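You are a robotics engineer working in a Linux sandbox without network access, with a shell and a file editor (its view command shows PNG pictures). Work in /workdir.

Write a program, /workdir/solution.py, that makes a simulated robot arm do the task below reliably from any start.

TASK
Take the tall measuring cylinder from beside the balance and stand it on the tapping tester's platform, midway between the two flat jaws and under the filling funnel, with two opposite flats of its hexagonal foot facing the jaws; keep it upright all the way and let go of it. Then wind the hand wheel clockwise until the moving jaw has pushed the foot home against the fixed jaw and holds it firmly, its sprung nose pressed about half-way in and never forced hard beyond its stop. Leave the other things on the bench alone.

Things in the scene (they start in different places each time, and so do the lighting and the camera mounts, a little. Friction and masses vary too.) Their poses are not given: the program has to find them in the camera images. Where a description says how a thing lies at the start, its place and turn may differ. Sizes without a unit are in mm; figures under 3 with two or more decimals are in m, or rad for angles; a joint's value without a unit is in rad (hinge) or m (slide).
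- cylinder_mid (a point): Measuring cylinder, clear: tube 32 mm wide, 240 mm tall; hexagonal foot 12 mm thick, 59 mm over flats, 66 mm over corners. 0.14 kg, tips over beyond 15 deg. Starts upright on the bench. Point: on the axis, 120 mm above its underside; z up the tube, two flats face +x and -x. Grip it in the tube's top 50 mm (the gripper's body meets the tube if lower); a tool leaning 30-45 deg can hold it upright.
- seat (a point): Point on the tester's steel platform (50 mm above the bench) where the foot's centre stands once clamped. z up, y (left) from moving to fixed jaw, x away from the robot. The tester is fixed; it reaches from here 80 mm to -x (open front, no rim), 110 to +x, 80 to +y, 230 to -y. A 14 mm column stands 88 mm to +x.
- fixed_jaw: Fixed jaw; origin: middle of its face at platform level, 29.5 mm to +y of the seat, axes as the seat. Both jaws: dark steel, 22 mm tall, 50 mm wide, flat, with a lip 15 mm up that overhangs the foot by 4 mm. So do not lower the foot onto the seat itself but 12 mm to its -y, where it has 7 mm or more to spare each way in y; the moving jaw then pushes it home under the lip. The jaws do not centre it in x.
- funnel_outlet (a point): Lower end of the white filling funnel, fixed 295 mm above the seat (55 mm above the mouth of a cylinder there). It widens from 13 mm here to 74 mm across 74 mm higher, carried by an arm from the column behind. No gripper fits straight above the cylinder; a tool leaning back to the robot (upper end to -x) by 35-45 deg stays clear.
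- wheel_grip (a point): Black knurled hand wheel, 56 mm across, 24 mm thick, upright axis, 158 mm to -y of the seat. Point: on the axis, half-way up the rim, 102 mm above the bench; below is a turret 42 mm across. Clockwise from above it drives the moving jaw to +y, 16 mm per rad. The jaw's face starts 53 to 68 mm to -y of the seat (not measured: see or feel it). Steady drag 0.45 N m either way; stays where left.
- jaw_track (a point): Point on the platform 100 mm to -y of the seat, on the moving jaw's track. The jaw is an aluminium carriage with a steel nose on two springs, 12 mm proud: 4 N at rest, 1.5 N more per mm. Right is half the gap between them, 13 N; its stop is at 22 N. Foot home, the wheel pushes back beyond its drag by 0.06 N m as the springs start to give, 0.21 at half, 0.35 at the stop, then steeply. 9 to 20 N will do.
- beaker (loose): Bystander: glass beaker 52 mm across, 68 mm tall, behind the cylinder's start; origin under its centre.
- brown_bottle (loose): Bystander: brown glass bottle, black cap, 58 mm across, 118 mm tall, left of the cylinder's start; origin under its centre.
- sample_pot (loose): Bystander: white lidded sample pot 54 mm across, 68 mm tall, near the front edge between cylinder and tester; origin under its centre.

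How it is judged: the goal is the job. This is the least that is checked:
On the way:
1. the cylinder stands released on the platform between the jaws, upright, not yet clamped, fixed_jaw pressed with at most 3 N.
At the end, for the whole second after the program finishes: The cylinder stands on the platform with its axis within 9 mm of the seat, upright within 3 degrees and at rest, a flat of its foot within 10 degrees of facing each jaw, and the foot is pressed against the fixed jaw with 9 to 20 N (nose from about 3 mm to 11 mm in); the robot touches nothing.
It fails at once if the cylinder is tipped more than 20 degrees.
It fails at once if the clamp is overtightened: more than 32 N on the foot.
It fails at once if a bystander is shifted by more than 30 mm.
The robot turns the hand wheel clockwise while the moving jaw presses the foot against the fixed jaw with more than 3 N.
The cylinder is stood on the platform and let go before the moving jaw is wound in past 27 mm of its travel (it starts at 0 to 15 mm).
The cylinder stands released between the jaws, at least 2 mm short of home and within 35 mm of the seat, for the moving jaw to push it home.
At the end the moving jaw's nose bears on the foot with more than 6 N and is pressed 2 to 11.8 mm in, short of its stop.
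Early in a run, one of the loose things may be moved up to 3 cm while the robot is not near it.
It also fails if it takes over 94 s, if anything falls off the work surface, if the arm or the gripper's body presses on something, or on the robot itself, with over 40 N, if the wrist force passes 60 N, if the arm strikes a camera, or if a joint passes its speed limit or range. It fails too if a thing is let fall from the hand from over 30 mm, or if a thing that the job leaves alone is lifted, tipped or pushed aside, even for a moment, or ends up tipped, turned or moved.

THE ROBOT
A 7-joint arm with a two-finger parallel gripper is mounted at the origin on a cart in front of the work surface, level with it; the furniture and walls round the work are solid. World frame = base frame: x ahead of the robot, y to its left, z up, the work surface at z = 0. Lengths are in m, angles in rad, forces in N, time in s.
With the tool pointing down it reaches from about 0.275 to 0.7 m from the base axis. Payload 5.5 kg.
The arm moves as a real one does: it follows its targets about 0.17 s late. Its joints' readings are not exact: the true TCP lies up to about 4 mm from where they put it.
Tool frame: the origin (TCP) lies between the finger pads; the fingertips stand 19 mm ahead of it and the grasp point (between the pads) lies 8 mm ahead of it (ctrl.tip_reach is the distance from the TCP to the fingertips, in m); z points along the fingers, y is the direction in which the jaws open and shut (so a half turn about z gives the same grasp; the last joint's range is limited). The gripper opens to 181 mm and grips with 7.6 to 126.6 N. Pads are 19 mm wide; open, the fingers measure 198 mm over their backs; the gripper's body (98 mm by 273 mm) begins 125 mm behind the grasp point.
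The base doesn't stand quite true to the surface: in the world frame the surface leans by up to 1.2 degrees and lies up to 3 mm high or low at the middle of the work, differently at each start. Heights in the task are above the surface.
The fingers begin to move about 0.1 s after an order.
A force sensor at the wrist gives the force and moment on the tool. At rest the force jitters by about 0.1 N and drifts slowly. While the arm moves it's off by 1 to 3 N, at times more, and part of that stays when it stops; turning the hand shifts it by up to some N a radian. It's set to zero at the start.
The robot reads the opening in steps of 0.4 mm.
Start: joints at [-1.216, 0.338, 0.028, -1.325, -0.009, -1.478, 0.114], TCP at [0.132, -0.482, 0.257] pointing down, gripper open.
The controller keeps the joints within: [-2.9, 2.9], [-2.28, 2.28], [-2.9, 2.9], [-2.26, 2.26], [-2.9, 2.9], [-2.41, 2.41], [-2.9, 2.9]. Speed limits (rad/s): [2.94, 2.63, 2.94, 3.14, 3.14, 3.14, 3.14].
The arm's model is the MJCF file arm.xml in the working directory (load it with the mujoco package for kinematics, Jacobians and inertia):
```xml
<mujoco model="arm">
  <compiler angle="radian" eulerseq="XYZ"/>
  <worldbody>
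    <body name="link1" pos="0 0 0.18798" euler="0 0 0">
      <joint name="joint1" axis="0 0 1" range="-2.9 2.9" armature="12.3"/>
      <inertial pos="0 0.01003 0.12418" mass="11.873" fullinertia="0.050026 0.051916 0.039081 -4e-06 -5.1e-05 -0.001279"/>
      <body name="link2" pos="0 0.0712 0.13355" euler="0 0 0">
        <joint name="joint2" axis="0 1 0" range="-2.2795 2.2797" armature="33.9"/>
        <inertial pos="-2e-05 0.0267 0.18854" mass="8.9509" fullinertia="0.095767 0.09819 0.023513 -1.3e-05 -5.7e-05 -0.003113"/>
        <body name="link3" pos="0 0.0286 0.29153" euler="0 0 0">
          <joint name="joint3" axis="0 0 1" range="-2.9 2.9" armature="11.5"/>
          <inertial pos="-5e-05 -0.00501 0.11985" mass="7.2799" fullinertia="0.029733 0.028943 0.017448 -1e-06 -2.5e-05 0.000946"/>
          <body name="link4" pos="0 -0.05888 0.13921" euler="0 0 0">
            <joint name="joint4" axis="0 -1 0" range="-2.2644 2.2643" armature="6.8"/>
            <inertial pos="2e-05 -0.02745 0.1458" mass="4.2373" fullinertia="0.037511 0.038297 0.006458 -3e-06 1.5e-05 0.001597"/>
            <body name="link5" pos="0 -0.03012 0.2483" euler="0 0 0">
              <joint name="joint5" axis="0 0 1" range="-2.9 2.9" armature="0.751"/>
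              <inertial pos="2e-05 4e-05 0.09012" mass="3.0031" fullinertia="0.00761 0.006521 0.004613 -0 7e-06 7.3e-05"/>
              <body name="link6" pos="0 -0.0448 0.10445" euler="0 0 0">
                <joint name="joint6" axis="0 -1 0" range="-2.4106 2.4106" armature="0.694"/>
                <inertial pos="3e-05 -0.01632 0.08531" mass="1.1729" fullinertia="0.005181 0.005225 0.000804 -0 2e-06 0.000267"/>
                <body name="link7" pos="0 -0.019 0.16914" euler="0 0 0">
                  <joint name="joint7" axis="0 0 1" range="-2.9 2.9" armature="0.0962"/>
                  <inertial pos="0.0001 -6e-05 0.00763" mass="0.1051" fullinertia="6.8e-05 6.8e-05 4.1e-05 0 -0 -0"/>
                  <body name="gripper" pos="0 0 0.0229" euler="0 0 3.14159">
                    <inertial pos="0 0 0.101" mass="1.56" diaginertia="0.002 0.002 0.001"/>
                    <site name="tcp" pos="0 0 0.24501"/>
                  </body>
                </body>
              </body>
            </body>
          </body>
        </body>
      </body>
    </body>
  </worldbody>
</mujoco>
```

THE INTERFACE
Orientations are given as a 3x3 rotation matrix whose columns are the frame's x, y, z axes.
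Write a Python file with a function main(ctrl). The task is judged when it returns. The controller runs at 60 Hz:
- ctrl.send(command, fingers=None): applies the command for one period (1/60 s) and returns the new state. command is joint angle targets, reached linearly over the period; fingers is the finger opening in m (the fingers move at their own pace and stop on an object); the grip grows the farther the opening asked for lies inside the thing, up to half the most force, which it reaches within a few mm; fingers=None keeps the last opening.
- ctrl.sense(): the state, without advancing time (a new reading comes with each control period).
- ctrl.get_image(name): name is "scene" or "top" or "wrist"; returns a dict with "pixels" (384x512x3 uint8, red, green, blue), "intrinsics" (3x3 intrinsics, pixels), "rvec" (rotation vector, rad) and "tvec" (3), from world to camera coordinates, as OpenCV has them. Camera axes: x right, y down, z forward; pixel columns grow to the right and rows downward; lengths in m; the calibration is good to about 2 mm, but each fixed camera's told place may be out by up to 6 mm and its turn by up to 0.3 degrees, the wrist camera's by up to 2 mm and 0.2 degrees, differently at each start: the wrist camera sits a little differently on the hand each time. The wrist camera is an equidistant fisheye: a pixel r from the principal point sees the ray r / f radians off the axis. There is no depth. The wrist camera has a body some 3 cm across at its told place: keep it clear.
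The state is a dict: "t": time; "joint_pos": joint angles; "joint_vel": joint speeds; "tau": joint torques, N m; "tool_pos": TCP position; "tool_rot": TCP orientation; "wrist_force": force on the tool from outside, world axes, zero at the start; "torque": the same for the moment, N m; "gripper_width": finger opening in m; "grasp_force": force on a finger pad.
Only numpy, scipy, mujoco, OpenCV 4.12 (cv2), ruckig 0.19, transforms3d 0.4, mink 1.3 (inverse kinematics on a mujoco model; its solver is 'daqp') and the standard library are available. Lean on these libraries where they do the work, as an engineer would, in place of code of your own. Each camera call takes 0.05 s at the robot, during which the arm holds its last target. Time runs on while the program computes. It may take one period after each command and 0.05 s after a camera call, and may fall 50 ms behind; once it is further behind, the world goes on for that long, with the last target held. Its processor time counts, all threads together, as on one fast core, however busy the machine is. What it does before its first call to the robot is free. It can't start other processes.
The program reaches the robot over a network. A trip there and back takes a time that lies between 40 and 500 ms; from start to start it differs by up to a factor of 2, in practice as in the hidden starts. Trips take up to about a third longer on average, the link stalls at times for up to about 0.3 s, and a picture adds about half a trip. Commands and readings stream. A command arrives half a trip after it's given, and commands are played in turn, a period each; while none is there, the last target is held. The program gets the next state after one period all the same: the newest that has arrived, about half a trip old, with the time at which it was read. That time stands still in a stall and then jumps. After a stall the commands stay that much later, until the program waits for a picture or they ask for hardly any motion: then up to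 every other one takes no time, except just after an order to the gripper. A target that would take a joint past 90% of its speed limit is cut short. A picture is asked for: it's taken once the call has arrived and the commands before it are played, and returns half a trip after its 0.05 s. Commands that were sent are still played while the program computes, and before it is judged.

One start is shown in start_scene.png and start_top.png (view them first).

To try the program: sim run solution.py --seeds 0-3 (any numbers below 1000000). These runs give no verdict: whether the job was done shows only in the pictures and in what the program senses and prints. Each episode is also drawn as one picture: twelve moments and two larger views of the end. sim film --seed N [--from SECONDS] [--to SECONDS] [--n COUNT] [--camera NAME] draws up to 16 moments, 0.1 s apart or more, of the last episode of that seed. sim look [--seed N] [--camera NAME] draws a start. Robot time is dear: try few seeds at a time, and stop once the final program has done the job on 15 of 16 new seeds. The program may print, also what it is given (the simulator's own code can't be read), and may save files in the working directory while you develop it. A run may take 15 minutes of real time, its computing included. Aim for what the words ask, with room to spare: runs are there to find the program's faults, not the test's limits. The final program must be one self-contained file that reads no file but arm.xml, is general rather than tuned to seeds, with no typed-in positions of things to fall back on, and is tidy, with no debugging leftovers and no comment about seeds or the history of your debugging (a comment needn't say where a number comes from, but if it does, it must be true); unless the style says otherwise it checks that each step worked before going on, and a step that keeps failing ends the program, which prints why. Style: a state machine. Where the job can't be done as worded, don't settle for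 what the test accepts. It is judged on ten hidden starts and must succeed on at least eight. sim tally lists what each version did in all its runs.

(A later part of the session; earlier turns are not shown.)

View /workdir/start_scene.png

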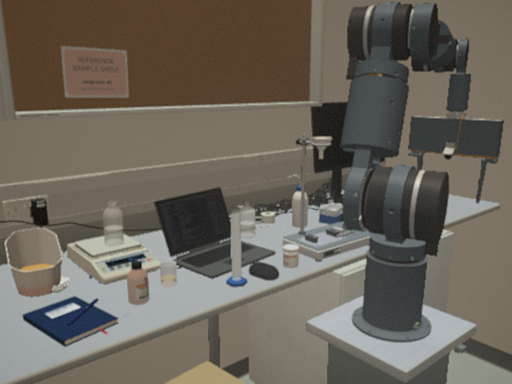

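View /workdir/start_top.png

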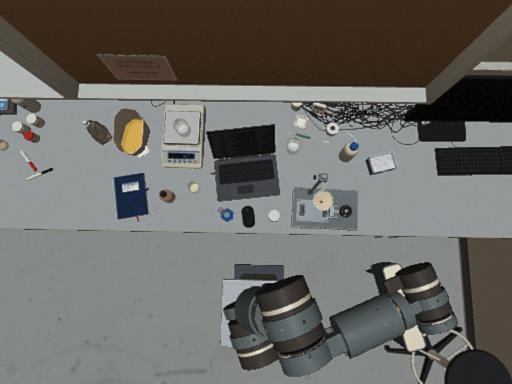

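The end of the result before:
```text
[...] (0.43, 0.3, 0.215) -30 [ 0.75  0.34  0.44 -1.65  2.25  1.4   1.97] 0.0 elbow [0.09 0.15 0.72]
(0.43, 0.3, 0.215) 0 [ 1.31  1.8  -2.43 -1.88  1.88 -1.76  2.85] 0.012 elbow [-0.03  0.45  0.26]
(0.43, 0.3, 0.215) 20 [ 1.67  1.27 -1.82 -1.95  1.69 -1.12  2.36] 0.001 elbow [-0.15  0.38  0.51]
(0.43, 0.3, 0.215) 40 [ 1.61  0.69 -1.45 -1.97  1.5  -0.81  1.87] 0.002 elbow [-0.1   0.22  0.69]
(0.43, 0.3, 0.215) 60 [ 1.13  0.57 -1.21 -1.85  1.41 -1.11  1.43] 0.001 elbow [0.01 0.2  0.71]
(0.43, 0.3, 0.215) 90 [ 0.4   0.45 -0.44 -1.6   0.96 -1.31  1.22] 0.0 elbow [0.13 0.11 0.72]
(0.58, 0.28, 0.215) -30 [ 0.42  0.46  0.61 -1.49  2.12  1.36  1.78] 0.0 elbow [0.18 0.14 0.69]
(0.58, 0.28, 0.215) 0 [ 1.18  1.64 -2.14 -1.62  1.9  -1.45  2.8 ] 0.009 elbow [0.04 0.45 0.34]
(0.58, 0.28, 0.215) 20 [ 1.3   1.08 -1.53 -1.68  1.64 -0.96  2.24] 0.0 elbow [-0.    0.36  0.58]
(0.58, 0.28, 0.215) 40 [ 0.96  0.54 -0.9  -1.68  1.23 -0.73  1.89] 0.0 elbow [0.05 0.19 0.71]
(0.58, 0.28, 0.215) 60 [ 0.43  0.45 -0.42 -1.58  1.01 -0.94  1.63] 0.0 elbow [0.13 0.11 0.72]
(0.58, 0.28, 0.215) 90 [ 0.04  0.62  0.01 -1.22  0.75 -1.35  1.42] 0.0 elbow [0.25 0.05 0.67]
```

```bash
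cd /workdir; cat > dev/motion.py <<'E'
import cv2
import mink
import mujoco
import numpy as np
from scipy.interpolate import CubicSpline
from scipy.optimize import least_squares
from scipy.spatial.transform import Rotation, Slerp
DT=1/60
JOINT_RANGE = np.array([2.9, 2.28, 2.9, 2.26, 2.9, 2.41, 2.9])
JOINT_SPEED = np.array([1.2, 1.0, 1.2, 1.3, 1.7, 1.7, 2.2])
class StepFailed(Exception): pass
def tool_rotation(heading, lean):
    return Rotation.from_euler('ZY', [heading, np.pi - lean]).as_matrix()
class Arm:
    def __init__(self, ctrl):
        self.ctrl = ctrl
        model = mujoco.MjModel.from_xml_path('arm.xml')
        self.config = mink.Configuration(model)
        self.tool_task = mink.FrameTask('tcp', 'site', position_cost=10.0, orientation_cost=3.0, lm_damping=0.02)
        self.swivel_task = mink.PostureTask(model, cost=np.eye(7)[2] * 0.1)
        self.limits = [mink.ConfigurationLimit(model, min_distance_from_limits=0.04)]
        self.state = ctrl.sense()
        self.q = np.array(self.state['joint_pos'])
        self.log=[]
    def fk(self, q):
        self.config.update(q)
        pose = self.config.get_transform_frame_to_world('tcp', 'site')
        return pose.translation(), pose.rotation().as_matrix()
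    def ik(self, pos, rot, seed):
        self.config.update(seed)
        self.swivel_task.set_target(seed)
        self.tool_task.set_target(mink.SE3.from_rotation_and_translation(mink.SO3.from_matrix(rot), pos))
        for _ in range(60):
            step = mink.solve_ik(self.config, [self.tool_task, self.swivel_task], 1.0, 'daqp', damping=1e-6, limits=self.limits)
            self.config.integrate_inplace(step / max(1.0, np.abs(step).max() / 0.3), 1.0)
            if np.abs(step).max() < 1e-3:
                break
        if np.linalg.norm(self.tool_task.compute_error(self.config)) > 1e-3:
            raise StepFailed('the pose at %s is out of reach' % np.round(pos, 3))
        return self.config.q
    def send(self, q=None, fingers=None):
        if q is not None: self.q = np.array(q)
        self.state = self.ctrl.send(self.q, fingers)
        self.log.append((self.q.copy(),self.state))
    def hold(self,t,fingers=None):
        for _ in range(int(t/DT)): self.send(None,fingers)
    def move_joints(self,q,fingers=None):
        q0=self.q.copy(); T=max(0.8,1.875*np.max(np.abs(q-q0)/JOINT_SPEED))
        for u in np.linspace(0,1,int(T/DT))[1:]:
            self.send(q0+(q-q0)*u**3*(10-15*u+6*u*u),fingers)
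def lean_seed(p): return np.array([np.arctan2(p[1],p[0])+.4,.4,-.9,-1.7,1.1,-1.0,1.7])
def down_seed(p): return np.array([np.arctan2(p[1],p[0]),.4,0,-1.3,0,-1.4,-2.1])
E
cat > dev/t1.py <<'E'
import sys,time; sys.path.insert(0,'dev')
from motion import *
np.set_printoptions(precision=2,suppress=True,linewidth=150)
class C:
    def sense(s): return {'joint_pos':np.zeros(7)}
a=Arm(C())
for p,hs in [((.34,-.2,.36),(-12,12)),((.40,-.2,.31),(-12,12)),((.42,-.32,.31),(-12,12)),((.63,-.18,.265),(-12,12)),((.48,-.25,.265),(-12,12)),((.43,.3,.215),(30,40,60,90,100)),((.43,.22,.215),(30,40,60,90,100)),((.58,.28,.215),(30,40,60,90,100)),((.52,.39,.215),(30,40,60,90,100))]:
  for h in hs:
    t=time.time()
    try: print(p,h,a.ik(np.array(p),tool_rotation(np.radians(h),np.radians(42)),lean_seed(p)),a.config.data.xpos[4],round(time.time()-t,3))
    except StepFailed as e: print(p,h,e)
for p in [(.62,-.35,.11),(.6,-.48,.11),(.46,-.48,.11),(.46,-.35,.11),(.6,-.48,.25)]:
  for h in (-135,-90,-45):
    try: print(p,h,a.ik(np.array(p),tool_rotation(np.radians(h),0),down_seed(p)))
    except StepFailed as e: print(p,h,e)
E
python dev/t1.py
```

```text
(0.34, -0.2, 0.36) -12 the pose at [ 0.34 -0.2   0.36] is out of reach
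(0.34, -0.2, 0.36) 12 [-0.03 -0.12 -0.9  -1.69  0.6  -1.25  1.88] [-0.1   0.07  0.74] 0.003
(0.4, -0.2, 0.31) -12 the pose at [ 0.4  -0.2   0.31] is out of reach
(0.4, -0.2, 0.31) 12 [-0.1   0.1  -0.9  -1.74  0.83 -1.17  1.68] [0.   0.06 0.75] 0.001
(0.42, -0.32, 0.31) -12 [-0.06  0.13 -0.9  -1.73  0.76 -0.87  2.06] [0.01 0.06 0.75] 0.001
(0.42, -0.32, 0.31) 12 [-0.56  0.49 -0.9  -1.43  1.11 -1.51  1.39] [ 0.17 -0.03  0.72] 0.001
(0.63, -0.18, 0.265) -12 [ 0.44  0.46 -0.9  -1.65  0.81 -0.55  2.52] [0.11 0.12 0.73] 0.001
(0.63, -0.18, 0.265) 12 [ 0.02  0.58 -0.9  -1.46  1.21 -1.08  1.74] [0.2  0.07 0.71] 0.001
(0.48, -0.25, 0.265) -12 [ 0.31  0.13 -0.9  -1.89  0.66 -0.55  2.34] [-0.01  0.06  0.75] 0.002
(0.48, -0.25, 0.265) 12 [-0.27  0.45 -0.9  -1.61  1.14 -1.26  1.45] [0.16 0.02 0.73] 0.001
(0.43, 0.3, 0.215) 30 [ 1.95  0.48 -1.24 -2.05  0.77 -0.27  2.86] [-0.13  0.11  0.73] 0.002
(0.43, 0.3, 0.215) 40 [ 1.77  0.2  -1.02 -2.1   0.44 -0.22  2.86] [-0.07  0.02  0.75] 0.002
(0.43, 0.3, 0.215) 60 [ 1.03  0.32 -0.9  -1.89  1.15 -0.85  1.59] [-0.01  0.11  0.74] 0.001
(0.43, 0.3, 0.215) 90 [ 0.63  0.68 -0.9  -1.51  1.23 -1.53  1.08] [0.15 0.19 0.68] 0.001
(0.43, 0.3, 0.215) 100 [ 0.57  0.79 -0.9  -1.36  1.24 -1.69  0.98] [0.2  0.2  0.66] 0.002
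(0.43, 0.22, 0.215) 30 [ 2.07  0.33 -1.39 -2.17  0.63 -0.22  2.86] [-0.12  0.03  0.75] 0.002
(0.43, 0.22, 0.215) 40 the pose at [0.43 0.22 0.21] is out of reach
(0.43, 0.22, 0.215) 60 [ 0.76  0.32 -0.9  -1.89  1.13 -1.03  1.39] [0.02 0.11 0.75] 0.001
(0.43, 0.22, 0.215) 90 [ 0.44  0.7  -0.9  -1.5   1.18 -1.64  0.94] [0.19 0.16 0.68] 0.002
(0.43, 0.22, 0.215) 100 [ 0.4   0.8  -0.9  -1.35  1.18 -1.77  0.85] [0.23 0.17 0.65] 0.002
(0.58, 0.28, 0.215) 30 [ 1.14  0.52 -0.9  -1.74  1.06 -0.5   2.26] [0.02 0.18 0.72] 0.002
(0.58, 0.28, 0.215) 40 [ 0.96  0.54 -0.9  -1.68  1.23 -0.73  1.89] [0.05 0.19 0.71] 0.001
(0.58, 0.28, 0.215) 60 [ 0.66  0.69 -0.9  -1.49  1.34 -1.19  1.49] [0.15 0.19 0.68] 0.001
(0.58, 0.28, 0.215) 90 [ 0.37  0.96 -0.9  -1.01  1.39 -1.71  1.21] [0.28 0.18 0.61] 0.002
(0.58, 0.28, 0.215) 100 [ 0.3   1.05 -0.9  -0.81  1.42 -1.84  1.18] [0.32 0.16 0.58] 0.003
(0.52, 0.39, 0.215) 30 [ 1.51  0.58 -0.92 -1.76  0.73 -0.35  2.86] [-0.05  0.2   0.71] 0.002
(0.52, 0.39, 0.215) 40 [ 1.34  0.53 -0.9  -1.72  1.05 -0.49  2.31] [-0.02  0.19  0.72] 0.002
(0.52, 0.39, 0.215) 60 [ 1.    0.61 -0.9  -1.6   1.3  -0.94  1.68] [0.06 0.21 0.7 ] 0.003
(0.52, 0.39, 0.215) 90 [ 0.65  0.87 -0.9  -1.2   1.37 -1.54  1.29] [0.2  0.23 0.64] 0.003
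(0.52, 0.39, 0.215) 100 [ 0.57  0.96 -0.9  -1.02  1.39 -1.69  1.23] [0.24 0.23 0.61] 0.003
(0.62, -0.35, 0.11) -135 [-0.44  0.98  0.   -0.63 -0.   -1.53 -1.22]
(0.62, -0.35, 0.11) -90 [-0.44  0.98  0.   -0.63 -0.   -1.53 -2.01]
(0.62, -0.35, 0.11) -45 [-0.44  0.98  0.   -0.63 -0.   -1.53 -2.8 ]
(0.6, -0.48, 0.11) -135 the pose at [ 0.6  -0.48  0.11] is out of reach
(0.6, -0.48, 0.11) -90 the pose at [ 0.6  -0.48  0.11] is out of reach
(0.6, -0.48, 0.11) -45 the pose at [ 0.6  -0.48  0.11] is out of reach
(0.46, -0.48, 0.11) -135 [-0.73  0.82  0.   -0.94 -0.   -1.38 -1.51]
(0.46, -0.48, 0.11) -90 [-0.73  0.82 -0.   -0.94  0.   -1.38 -2.3 ]
(0.46, -0.48, 0.11) -45 the pose at [ 0.46 -0.48  0.11] is out of reach
(0.46, -0.35, 0.11) -135 [-0.56  0.61  0.   -1.33  0.   -1.2  -1.34]
(0.46, -0.35, 0.11) -90 [-0.56  0.61  0.   -1.33 -0.   -1.2  -2.13]
(0.46, -0.35, 0.11) -45 [-0.63  0.58  0.12 -1.37 -0.07 -1.2  -2.86]
(0.6, -0.48, 0.25) -135 the pose at [ 0.6  -0.48  0.25] is out of reach
(0.6, -0.48, 0.25) -90 the pose at [ 0.6  -0.48  0.25] is out of reach
(0.6, -0.48, 0.25) -45 the pose at [ 0.6  -0.48  0.25] is out of reach
```

```bash
cd /workdir; cat > dev/c1.py <<'E'
import sys,pickle; sys.path.insert(0,'/workdir/dev')
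exec(open('/workdir/dev/motion.py').read())
def main(ctrl):
    a=Arm(ctrl); out=[]
    def snap(n):
        a.hold(0.6); im=ctrl.get_image(n); a.send(); s=a.state; out.append((n,im,s))
        R=cv2.Rodrigues(np.array(im['rvec'],float))[0]; c=-R.T@np.array(im['tvec'])
        print(n,round(s['t'],2),(s['tool_rot'].T@(c-s['tool_pos'])).round(4),(s['joint_pos']-a.q).round(4),s['wrist_force'].round(2),s['torque'].round(3))
    snap('top');snap('scene')
    def go(p,h,l,seed,f=None):
        p=np.array(p); a.move_joints(a.ik(p,tool_rotation(np.radians(h),np.radians(l)),seed(p)),f); snap('wrist')
    go((.46,-.42,.27),-96,0,down_seed,.09)
    go((.56,-.40,.19),-96,0,down_seed)
    go((.59,-.39,.155),-96,0,down_seed)
    go((.44,-.40,.27),-96,0,down_seed)
    go((.40,-.40,.36),10,30,lean_seed)
    go((.47,-.24,.29),10,43,lean_seed)
    go((.53,-.24,.27),10,43,lean_seed)
    go((.45,-.2,.33),20,43,lean_seed)
    go((.52,.19,.27),60,43,lean_seed)
    go((.545,.22,.23),60,43,lean_seed)
    pickle.dump((out,a.log),open('dev/c1.pkl','wb'))
E
sim run dev/c1.py --seeds 0; python -c "
import pickle,cv2
o,_=pickle.load(open('dev/c1.pkl','rb'))
L=[i['pixels'][...,::-1] for n,i,s in o]
cv2.imwrite('z.png',cv2.vconcat([cv2.hconcat(L[i:i+3]) for i in range(0,12,3)]))"
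```

View /workdir/z.png

```text
seed 0: ran (22.18 s)
  peaks (forces smoothed over 0.04 s; joint_speed as a share of its limit): {'wrist_N': 2.89, 'joint_speed': 0.7}
  printed:
    top 0.72 [-0.401  -0.3063 -1.337 ] [ 0. -0. -0.  0.  0.  0. -0.] [ 0.01 -0.02 -0.04] [-0.006 -0.005 -0.002]
    scene 1.48 [-1.6057  0.3599 -0.3502] [-0. -0. -0. -0. -0.  0. -0.] [-0.09 -0.02 -0.15] [-0.001  0.007 -0.009]
    wrist 4.11 [ 0.0769 -0.0126 -0.2251] [-0.0002 -0.0001  0.0001 -0.0002 -0.0002  0.0001  0.    ] [-0.93 -1.91 -0.06] [-0.058  0.039  0.024]
    wrist 5.64 [ 0.077  -0.0126 -0.2251] [ 0.0001  0.0012 -0.0003 -0.0001 -0.0001 -0.0002 -0.0001] [-0.94 -1.99 -0.01] [-0.056  0.024  0.023]
    wrist 7.17 [ 0.0769 -0.0126 -0.2251] [ 0.0001  0.0002 -0.0003 -0.      0.0008 -0.      0.    ] [-1.05 -1.77 -0.04] [-0.051  0.036  0.023]
    wrist 8.71 [ 0.0771 -0.0124 -0.2252] [ 0.0003  0.0007 -0.0004  0.0005  0.0008  0.0004  0.0002] [-0.68 -2.24  0.18] [-0.051  0.031  0.016]
    wrist 12.65 [ 0.077  -0.0126 -0.2251] [-0.     -0.      0.0001  0.     -0.     -0.     -0.    ] [ 0.89 -1.24  0.56] [-0.186  0.81   0.004]
    wrist 14.32 [ 0.0772 -0.0127 -0.2251] [-0.0006  0.0003 -0.0003  0.0002  0.     -0.0003  0.0002] [ 0.72 -1.28  0.77] [-0.246  1.094 -0.013]
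    wrist 15.85 [ 0.077  -0.0126 -0.2251] [-0.      0.0002 -0.0002 -0.0001  0.      0.     -0.0001] [ 0.6  -1.31  0.81] [-0.245  1.099 -0.012]
    wrist 17.38 [ 0.077  -0.0126 -0.2251] [ 0.0002  0.001  -0.0003 -0.0002  0.0001  0.0001  0.0001] [ 0.92 -1.37  0.79] [-0.438  1.037 -0.009]
    wrist 19.31 [ 0.0771 -0.0128 -0.2254] [-0.0007 -0.0003 -0.0002  0.0004 -0.0003 -0.0003  0.    ] [ 0.6  -0.62  0.86] [-1.001  0.533 -0.007]
    wrist 20.83 [ 0.077  -0.0126 -0.2251] [-0.      0.0004 -0.0001  0.      0.      0.     -0.    ] [ 0.62 -0.73  1.05] [-0.996  0.535 -0.018]
seed 0 drawn, picture: /workdir/pics/film_2_0.png
1 run
```

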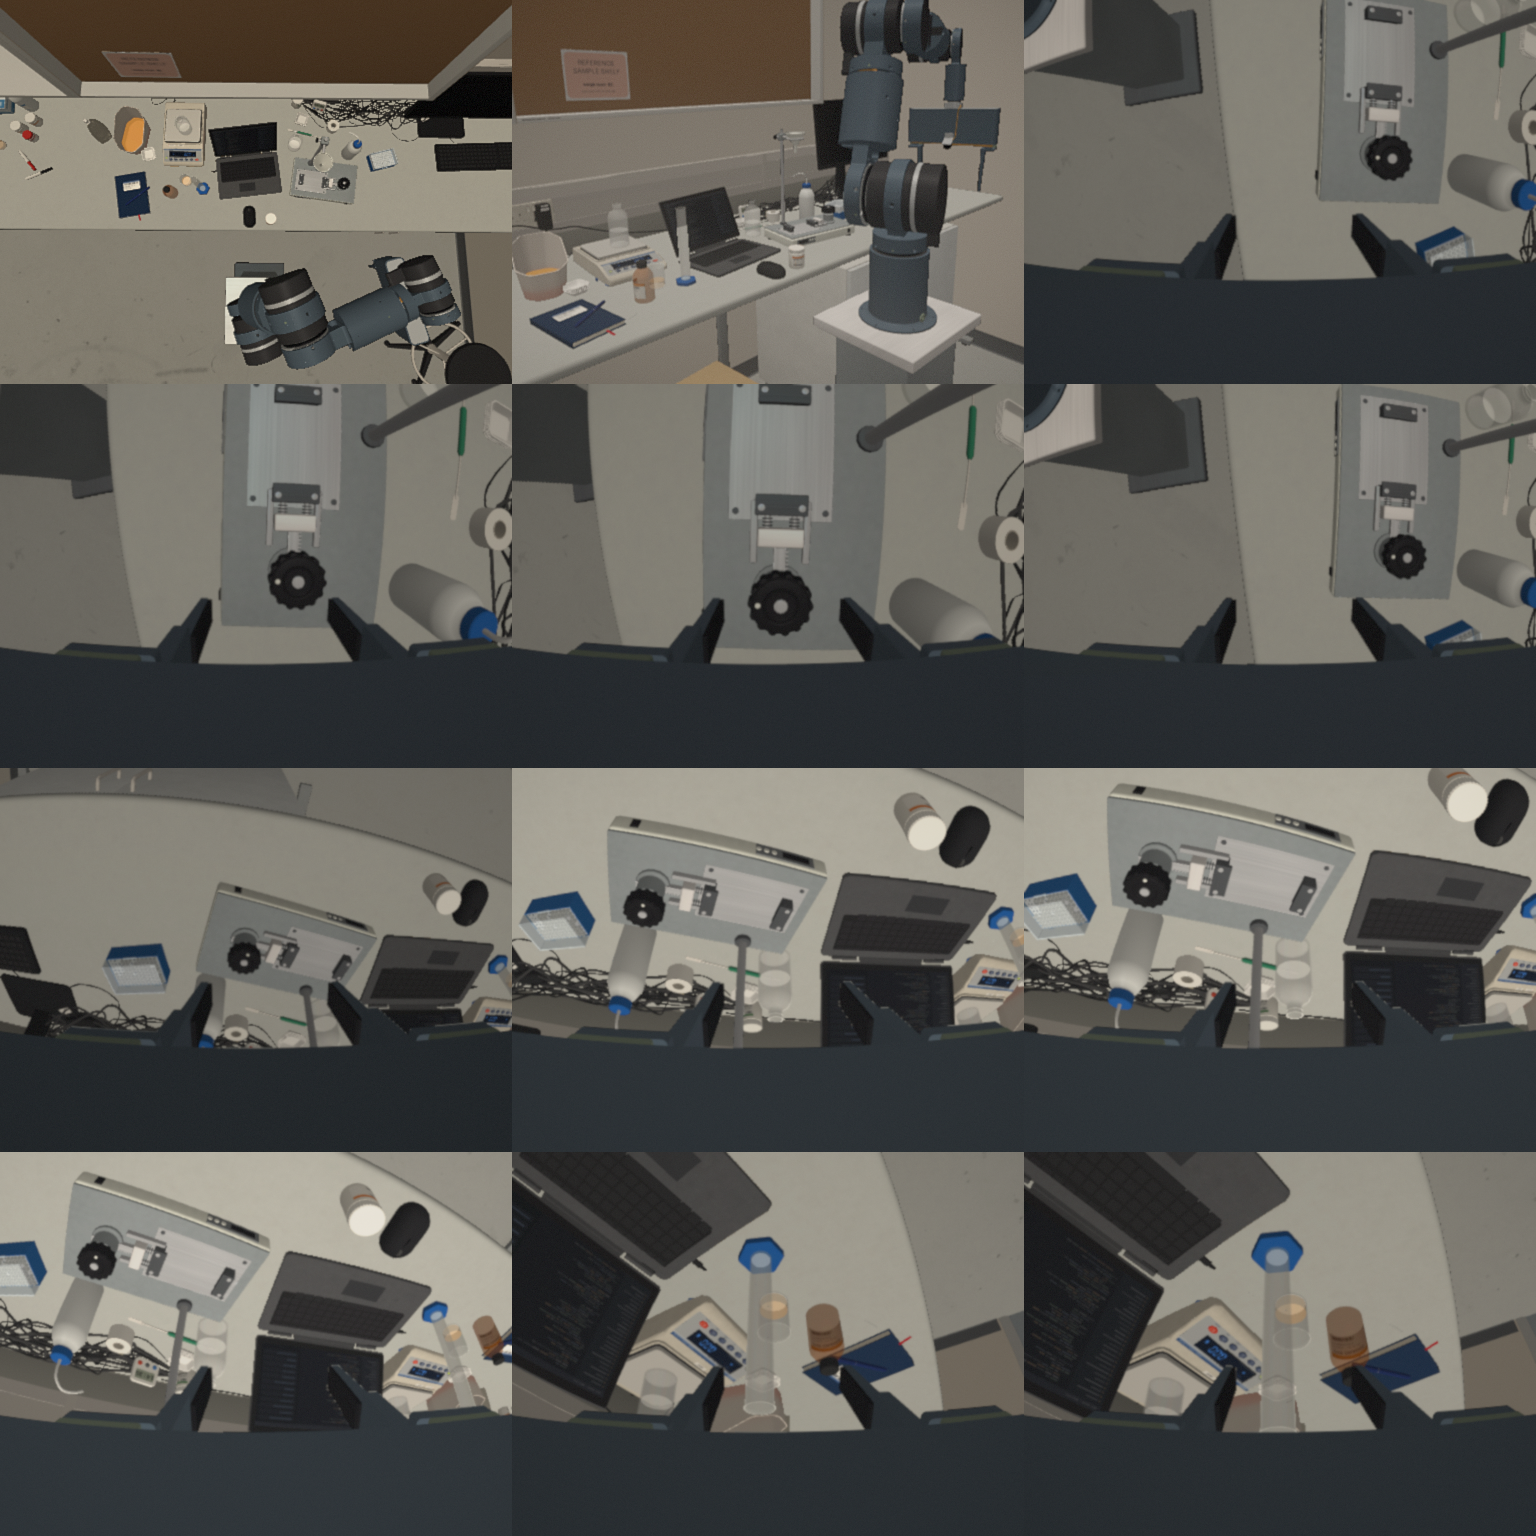

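```bash
cd /workdir; python -c "
import pickle,cv2
o,_=pickle.load(open('dev/c1.pkl','rb'))
L=[i['pixels'][...,::-1] for n,i,s in o]
cv2.imwrite('z.png',cv2.resize(L[4][0:280,170:400],None,fx=5,fy=5,interpolation=cv2.INTER_CUBIC))
cv2.imwrite('z2.png',cv2.resize(L[8][0:200,70:350],None,fx=5,fy=5,interpolation=cv2.INTER_CUBIC))
cv2.imwrite('z3.png',cv2.resize(cv2.hconcat([L[10][70:290,190:310],L[11][70:290,190:310]]),None,fx=5,fy=5,interpolation=cv2.INTER_CUBIC))
"
```

View /workdir/z.png

View /workdir/z2.png

View /workdir/z3.png

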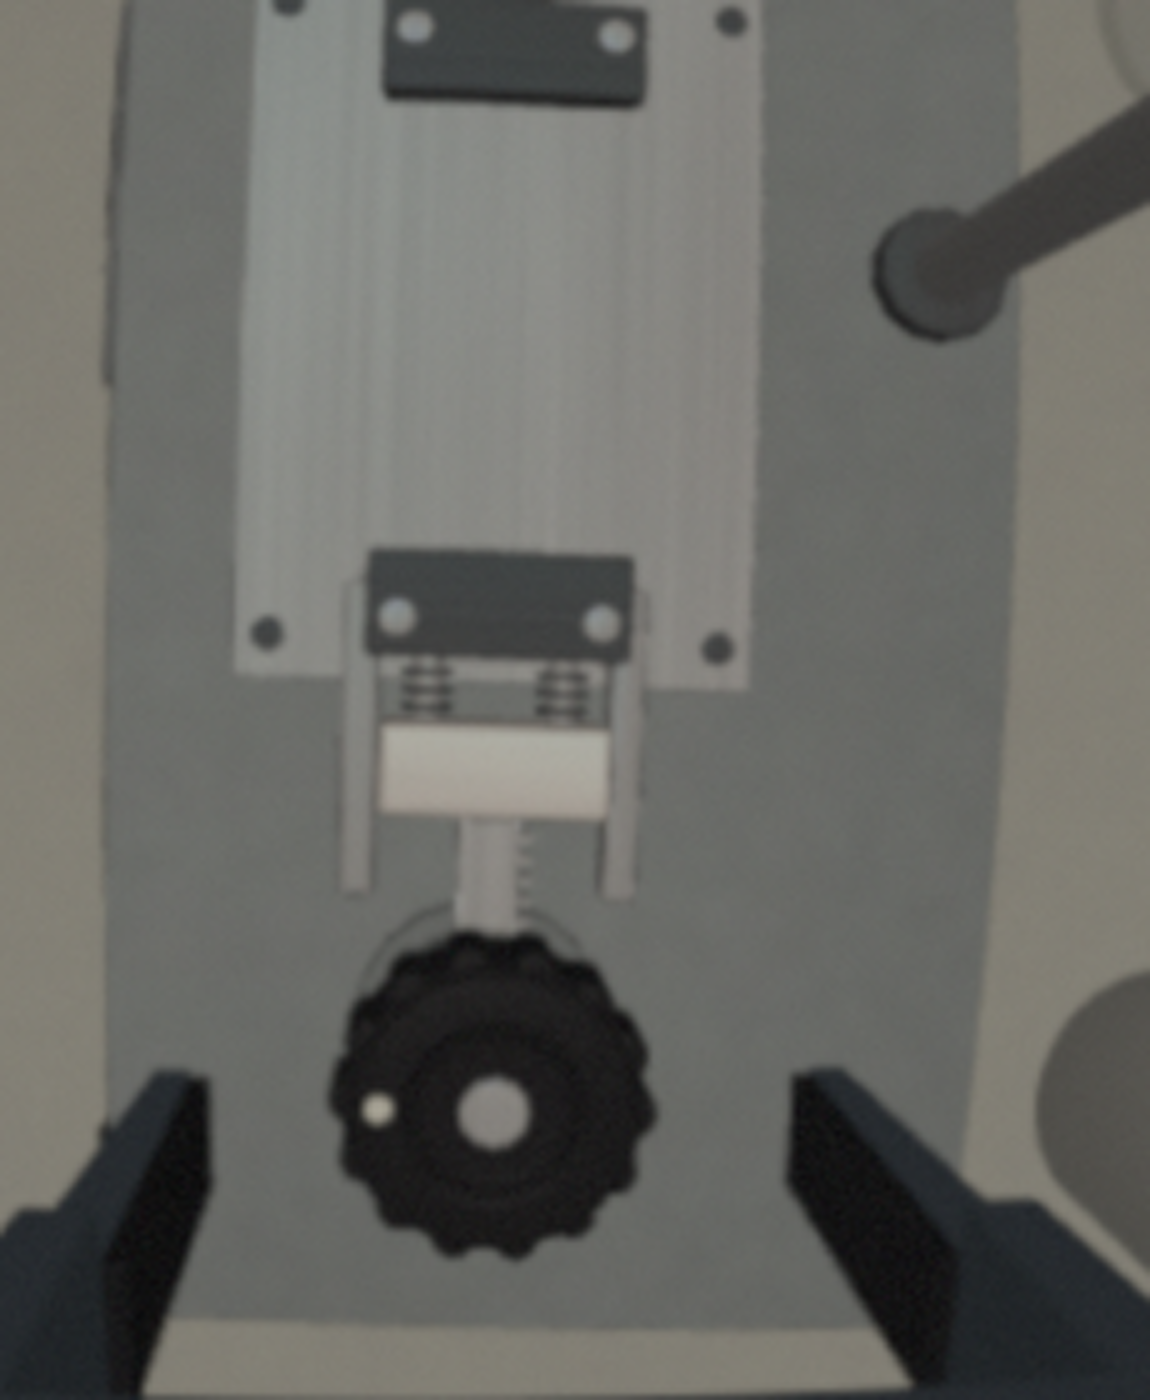

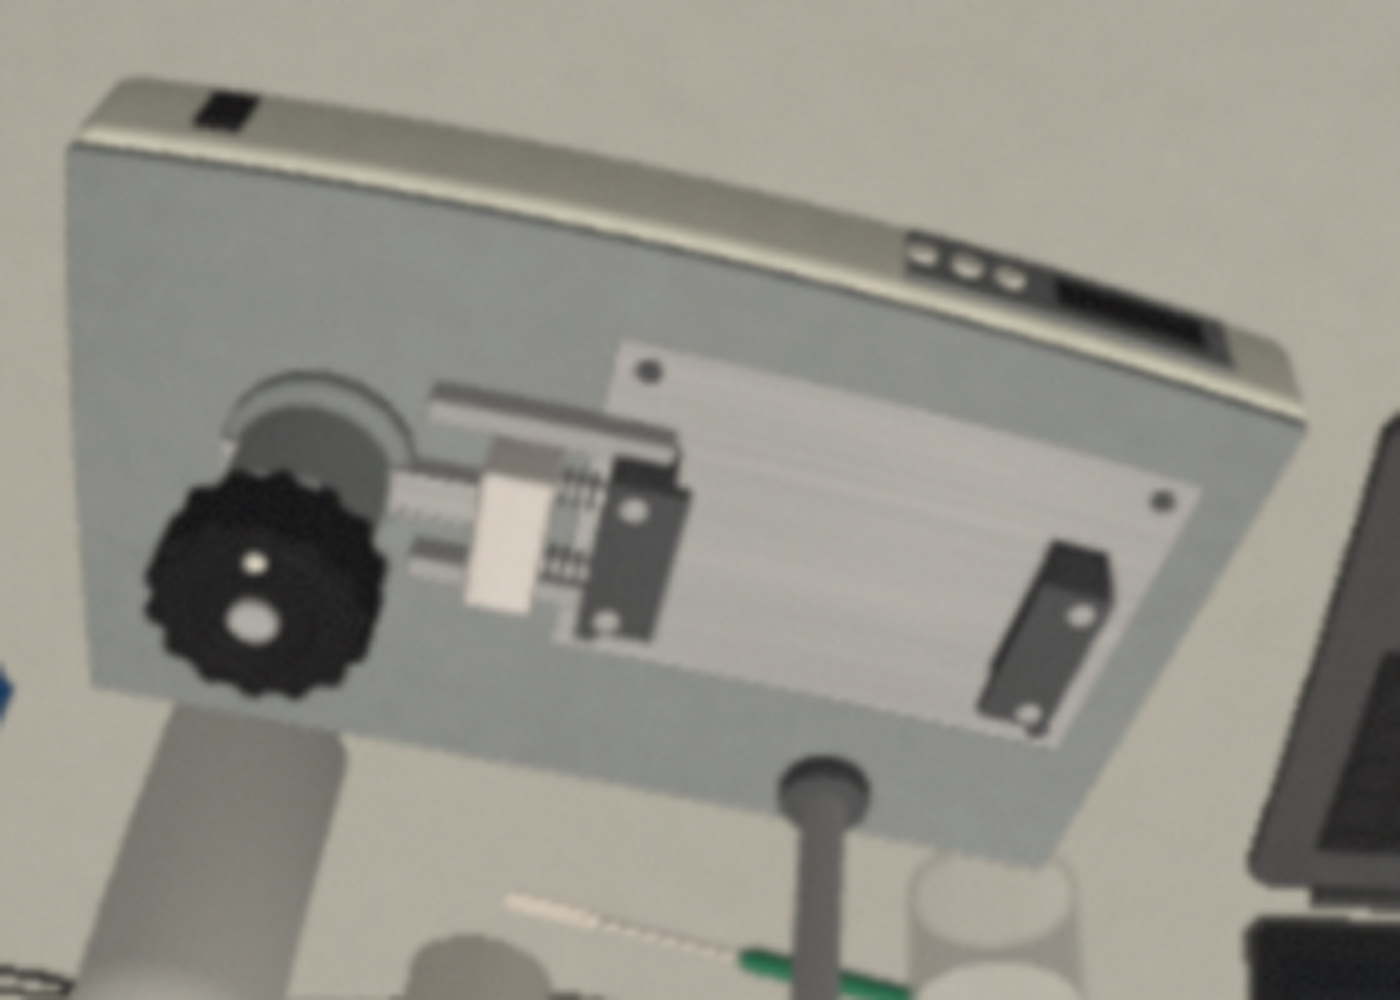

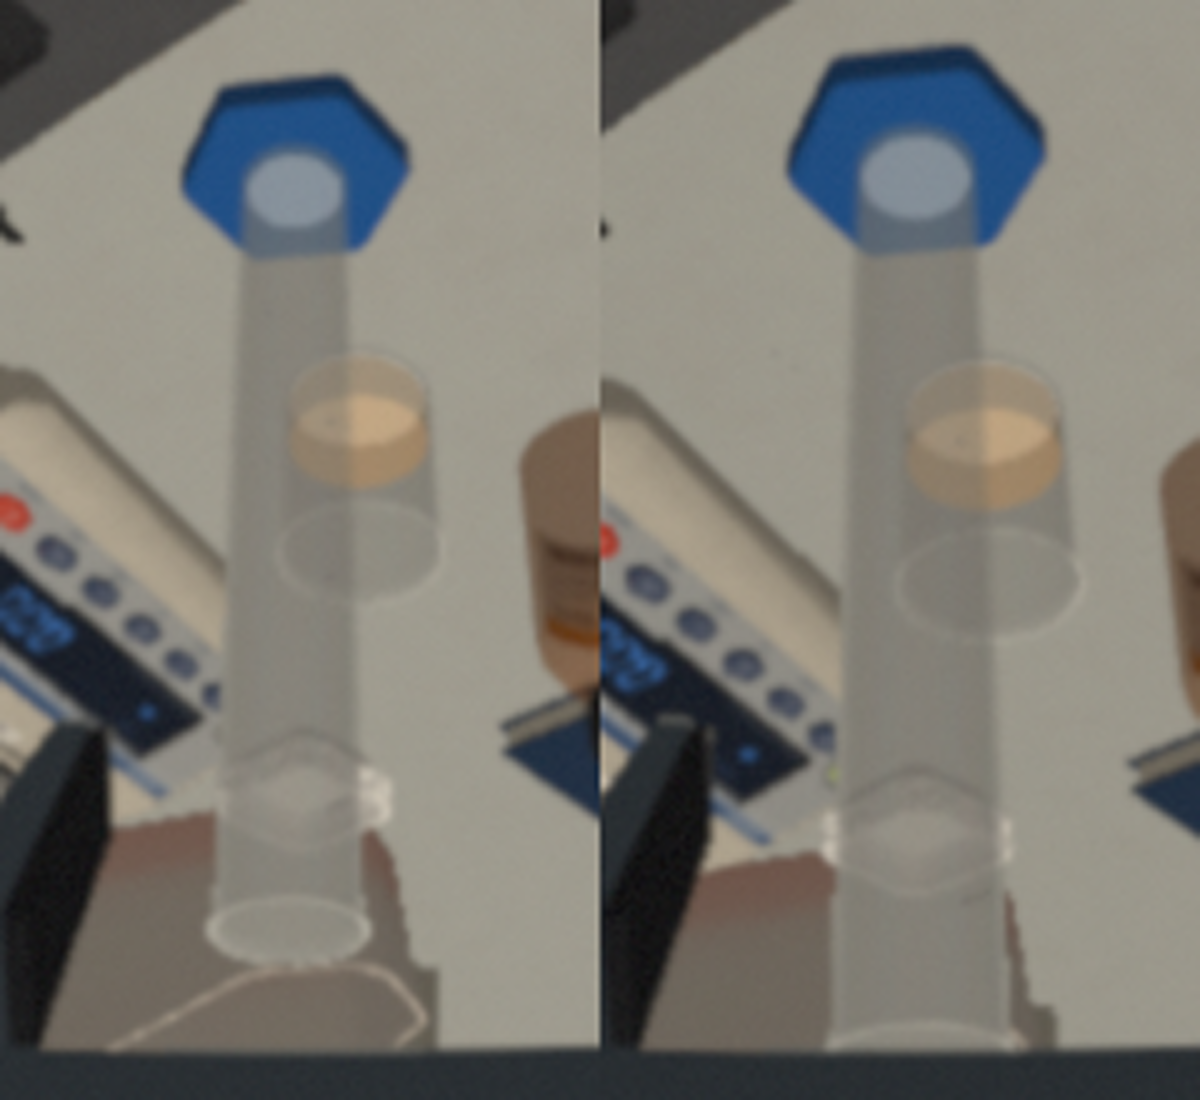

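```bash
cd /workdir; cat > dev/tri.py <<'E'
import pickle,cv2,numpy as np
from scipy.optimize import least_squares
from scipy.spatial.transform import Rotation as Ro
from scipy.ndimage import map_coordinates,gaussian_filter
np.set_printoptions(precision=1,suppress=True,linewidth=150)
o,_=pickle.load(open('dev/c1.pkl','rb'))
class V:
    def __init__(s,im,fish=True):
        s.im=im['pixels'];s.g=s.im.astype(float).mean(2);s.K=np.array(im['intrinsics']);s.R=cv2.Rodrigues(np.array(im['rvec'],float))[0];s.t=np.array(im['tvec']);s.c=-s.R.T@s.t;s.fish=fish
    def proj(s,P):
        c=P@s.R.T+s.t; r=np.hypot(c[...,0],c[...,1])
        k=np.arctan2(r,c[...,2])/r if s.fish else 1/c[...,2]
        return c[...,:2]*k[...,None]*s.K[0,0]+s.K[:2,2]
    def back(s,uv,z):
        d=(np.array(uv)-s.K[:2,2])/s.K[0,0]; r=np.linalg.norm(d); v=s.R.T@(np.r_[d/r*np.sin(r),np.cos(r)] if s.fish else np.r_[d,1])
        return s.c+v*(z-s.c[2])/v[2]
vs=[V(i) for n,i,s in o[2:10]]
if __name__=='__main__':
  f=lambda x,y:(70+(x+.5)/5-.5,(y+.5)/5-.5)
  g=lambda x,y:(170+(x+.5)/5-.5,(y+.5)/5-.5)
  L={'s-+':(6,f(1162,500),.05,-1,3),'s--':(6,f(648,371),.05,-1,3),'s+-':(2,g(717,649),.05,-1,3),'s++':(2,g(731,21),.05,-1,3),
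  'f-':(6,f(1081,615),.072,1,3),'f+':(6,f(1028,713),.072,1,3),'n-':(6,f(633,511),.072,1,3),'n+':(6,f(605,621),.072,1,3),'hub':(6,f(252,621),.115,1,6),'dot':(6,f(254,563),.115,1,2.5)}
  out={}
  for k,(i,uv,z,sg,r) in L.items():
    P=vs[i].back(uv,z)
    for it in range(2):
      obs=[]
      for v in vs:
        gx=np.arange(-40,41)*.00025*(2 if r>5 else 1); G=P+np.stack([*np.meshgrid(gx,gx),np.zeros((81,81))],-1); u=v.proj(G)
        if u[40,40,1]<4: continue
        pa=map_coordinates(v.g,[u[...,1],u[...,0]],order=3,mode='nearest'); s=8
        d=sg*(gaussian_filter(pa,s*.8)-gaussian_filter(pa,s*1.2))[24:57,24:57]; a,b=np.unravel_index(d.argmax(),d.shape)
        obs.append((v,u[a+24,b+24]))
      r_=least_squares(lambda P:np.concatenate([v.proj(P)-u for v,u in obs]),P,loss='soft_l1',f_scale=.5,x_scale=.001); P=r_.x
    print(k,P*1000,r_.fun); out[k]=P
  S=np.array([out[k] for k in ['s-+','s--','s+-','s++']]); y=S[0]+S[3]-S[1]-S[2]; y/=np.linalg.norm(y); x=S[2]+S[3]-S[0]-S[1]; x-=y*(x@y); x/=np.linalg.norm(x); R=np.c_[x,y,np.cross(x,y)]
  O=S.mean(0); O=O+y*((out['hub']-O)@y+.158)
  print(O*1000,Ro.from_matrix(R).as_euler('xyz',degrees=True))
  for k in out: print(k,(out[k]-O)@R*1000)
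  pickle.dump((O,R),open('dev/T0.pkl','wb'))
  ims=[]
  for z,i in((0,1),(.022,1),(.022,2),(.022,6)):
    G=np.stack([*np.meshgrid(np.arange(-100,130,.5),np.arange(100,-250,-.5)),np.full((700,460),z*1000)],-1)/1000
    u=vs[i].proj(G@R.T+O).astype(np.float32); im=cv2.remap(vs[i].im[...,::-1],u[...,0],u[...,1],cv2.INTER_CUBIC)
    im[::20,::20]=(0,0,255); im[200,::4]=(0,255,0); im[::4,200]=(0,255,0); ims.append(im)
    if z>0: print(np.c_[np.arange(100,-250,-.5),im[:,195:206].mean((1,2))][[*range(90,160,2),*range(310,450,2)]].T)
  cv2.imwrite('z.png',cv2.hconcat(ims))
E
python dev/tri.py
```

View /workdir/z.png

```text
s-+ [ 571.1 -183.6   56.8] [ 0.   1.   0.1  1.2  0.3  1.2  0.2  0.3  0.3 -0.1  0.3 -0.2]
s-- [ 555.  -311.8   53.5] [ 0.6  0.3  0.1  0.6 -0.4  1.   0.4  0.5  0.8  1.1  1.1 -0.   1.3 -0.2  1.4 -0.1]
s+- [ 643.6 -323.7   53.2] [ 0.6  0.2 -0.   0.7 -0.3  0.8  0.5  0.4  0.8  1.   1.9  0.   1.6 -0.4  1.7 -0.1]
s++ [ 660.6 -194.3   55.6] [ 0.5  0.2 -0.1  0.4 -0.3  0.5  0.4  0.4  0.5  0.1  0.4  0.1  0.9 -0.   1.   0.1]
f- [ 596.1 -198.8   76.2] [ 0.8  0.4  0.1  0.4 -0.7  0.6  0.6  0.5  0.6  1.3  1.2  0.1  1.  -0.1  1.1 -0.1]
f+ [ 633.  -204.    76.5] [ 0.6  0.4  0.   0.4 -0.5  0.5  0.5  0.4  0.7  1.2  1.   0.   0.8 -0.   1.  -0.1]
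n- [ 580.9 -311.1   75. ] [ 0.7  0.2  0.   0.6 -0.5  1.   0.7  0.4  0.6  1.2  1.4 -0.1  1.4 -0.2  1.5 -0.1]
n+ [ 617.9 -316.2   75.5] [ 0.6  0.2  0.1  0.5 -0.5  0.9  0.7  0.5  0.8  1.3  1.5 -0.   1.4 -0.2  1.6 -0.2]
hub [ 588.9 -394.7  116.2] [ 0.8  0.1  0.1  0.7 -0.4  1.4  0.8  0.5  0.9  1.   1.9 -0.3  1.8 -0.5  1.9 -0.1]
dot [ 569.7 -391.8  117. ] [ 0.7  0.2 -0.   0.8 -0.3  0.9  0.7  0.4  0.7  1.   1.6 -0.2  1.6 -0.4  1.7 -0.3]
[ 609.7 -236.7   55.2] [ 1.3  0.5 -7.3]
s-+ [-45.1  47.8   0.2]
s-- [-44.7 -81.5  -0.2]
s+- [ 44.7 -82.    0.2]
s++ [45.1 48.6 -0.2]
f- [-18.5  36.3  20.1]
f+ [18.8 35.8 20.7]
n- [-19.2 -77.   21.4]
n+ [ 18.  -77.3  22.2]
hub [  -1.1 -158.    64.6]
dot [ -20.5 -157.5   65.2]
[[  55.    54.    53.    52.    51.    50.    49.    48.    47.    46.    45.    44.    43.    42.    41.    40.    39.    38.    37.    36.    35.
    34.    33.    32.    31.    30.    29.    28.    27.    26.    25.    24.    23.    22.    21.   -55.   -56.   -57.   -58.   -59.   -60.   -61.
   -62.   -63.   -64.   -65.   -66.   -67.   -68.   -69.   -70.   -71.   -72.   -73.   -74.   -75.   -76.   -77.   -78.   -79.   -80.   -81.   -82.
   -83.   -84.   -85.   -86.   -87.   -88.   -89.   -90.   -91.   -92.   -93.   -94.   -95.   -96.   -97.   -98.   -99.  -100.  -101.  -102.  -103.
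  -104.  -105.  -106.  -107.  -108.  -109.  -110.  -111.  -112.  -113.  -114.  -115.  -116.  -117.  -118.  -119.  -120.  -121.  -122.  -123.  -124. ]
 [   0.     7.7    0.     7.7    0.     7.7    0.     7.7    0.     7.7    0.    89.5  124.5   83.9   67.1   66.4   63.8   66.1   64.4   66.3   64.6
    66.8   64.5   66.7   64.9   65.5   63.2   66.1   65.4   67.2   62.3   57.2   40.3   54.5   88.2  136.4  131.9  135.9  131.6  136.2  131.7  136.6
   131.4  129.8  105.1   77.    68.6   66.6   68.7   67.3   68.8   65.7   67.5   65.4   67.3   66.1   67.1   64.2   65.6   64.2   66.2   64.8   65.1
    63.7   86.8  122.4  131.8  138.1  130.4  125.6  110.4  108.4  105.7  108.3  105.6  107.   113.8  142.3  154.   167.7  160.9  168.2  160.5  167.7
   159.7  166.3  158.1  163.8  155.8  162.2  154.1  159.2  145.1  133.4  119.9  132.3  131.4  136.5  131.8  136.6  132.1  136.4  131.8  136.2  130.2]]
[[  55.    54.    53.    52.    51.    50.    49.    48.    47.    46.    45.    44.    43.    42.    41.    40.    39.    38.    37.    36.    35.
    34.    33.    32.    31.    30.    29.    28.    27.    26.    25.    24.    23.    22.    21.   -55.   -56.   -57.   -58.   -59.   -60.   -61.
   -62.   -63.   -64.   -65.   -66.   -67.   -68.   -69.   -70.   -71.   -72.   -73.   -74.   -75.   -76.   -77.   -78.   -79.   -80.   -81.   -82.
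   -83.   -84.   -85.   -86.   -87.   -88.   -89.   -90.   -91.   -92.   -93.   -94.   -95.   -96.   -97.   -98.   -99.  -100.  -101.  -102.  -103.
  -104.  -105.  -106.  -107.  -108.  -109.  -110.  -111.  -112.  -113.  -114.  -115.  -116.  -117.  -118.  -119.  -120.  -121.  -122.  -123.  -124. ]
 [   0.     7.7    0.     7.7    0.     7.7    0.     7.7    0.     7.7    0.     7.7    8.8   67.8   63.4   66.2   64.8   66.5   64.8   66.8   64.8
    66.8   65.2   67.5   65.4   65.4   63.8   66.1   65.1   67.4   64.1   56.7   38.5   53.9   94.9  135.8  130.8  136.   130.9  135.8  131.   135.7
   130.6  125.4   96.5   72.2   68.5   66.5   68.    65.7   68.    66.4   67.9   65.7   67.    66.1   68.1   64.3   65.2   64.3   66.    63.6   65.2
    71.    99.   127.6  131.2  134.6  116.7  108.2  104.8  107.1  104.3  106.6  102.    98.4  111.8  146.7  157.6  169.5  161.1  167.7  159.5  166.8
   158.8  165.   156.3  162.4  154.8  160.5  152.1  156.6  144.1  135.2  121.8  131.2  131.2  136.   131.3  135.7  130.9  135.7  131.2  134.9  129.8]]
[[  55.    54.    53.    52.    51.    50.    49.    48.    47.    46.    45.    44.    43.    42.    41.    40.    39.    38.    37.    36.    35.
    34.    33.    32.    31.    30.    29.    28.    27.    26.    25.    24.    23.    22.    21.   -55.   -56.   -57.   -58.   -59.   -60.   -61.
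   -62.   -63.   -64.   -65.   -66.   -67.   -68.   -69.   -70.   -71.   -72.   -73.   -74.   -75.   -76.   -77.   -78.   -79.   -80.   -81.   -82.
   -83.   -84.   -85.   -86.   -87.   -88.   -89.   -90.   -91.   -92.   -93.   -94.   -95.   -96.   -97.   -98.   -99.  -100.  -101.  -102.  -103.
  -104.  -105.  -106.  -107.  -108.  -109.  -110.  -111.  -112.  -113.  -114.  -115.  -116.  -117.  -118.  -119.  -120.  -121.  -122.  -123.  -124. ]
 [ 139.5  134.5  139.5  134.2  138.8  134.2  139.6  136.6  147.7  149.5  163.1  158.6  162.6  145.4  127.9  100.5   87.2   82.2   81.3   81.7   81.8
    82.    81.6   81.    80.6   81.9   80.9   80.5   80.4   80.3   80.2   80.6   77.5   70.1   56.8  166.4  158.9  166.6  158.5  166.5  159.   166.7
   159.5  166.3  157.9  156.2  129.1  106.    87.2   81.2   81.8   81.5   81.4   81.5   81.5   81.5   81.6   80.2   81.4   80.5   80.1   79.5   80.5
    80.8   80.8   83.1   96.2  116.3  119.   114.2  112.7  119.   106.5  102.1  108.5  109.2  100.3  111.9  135.2  171.3  184.8  203.3  194.   204.5
   193.8  204.7  194.1  205.   193.3  203.4  192.2  203.5  192.6  201.9  185.8  181.8  151.2  141.4  132.   137.7  134.7  139.9  134.6  139.8  135.2]]
```

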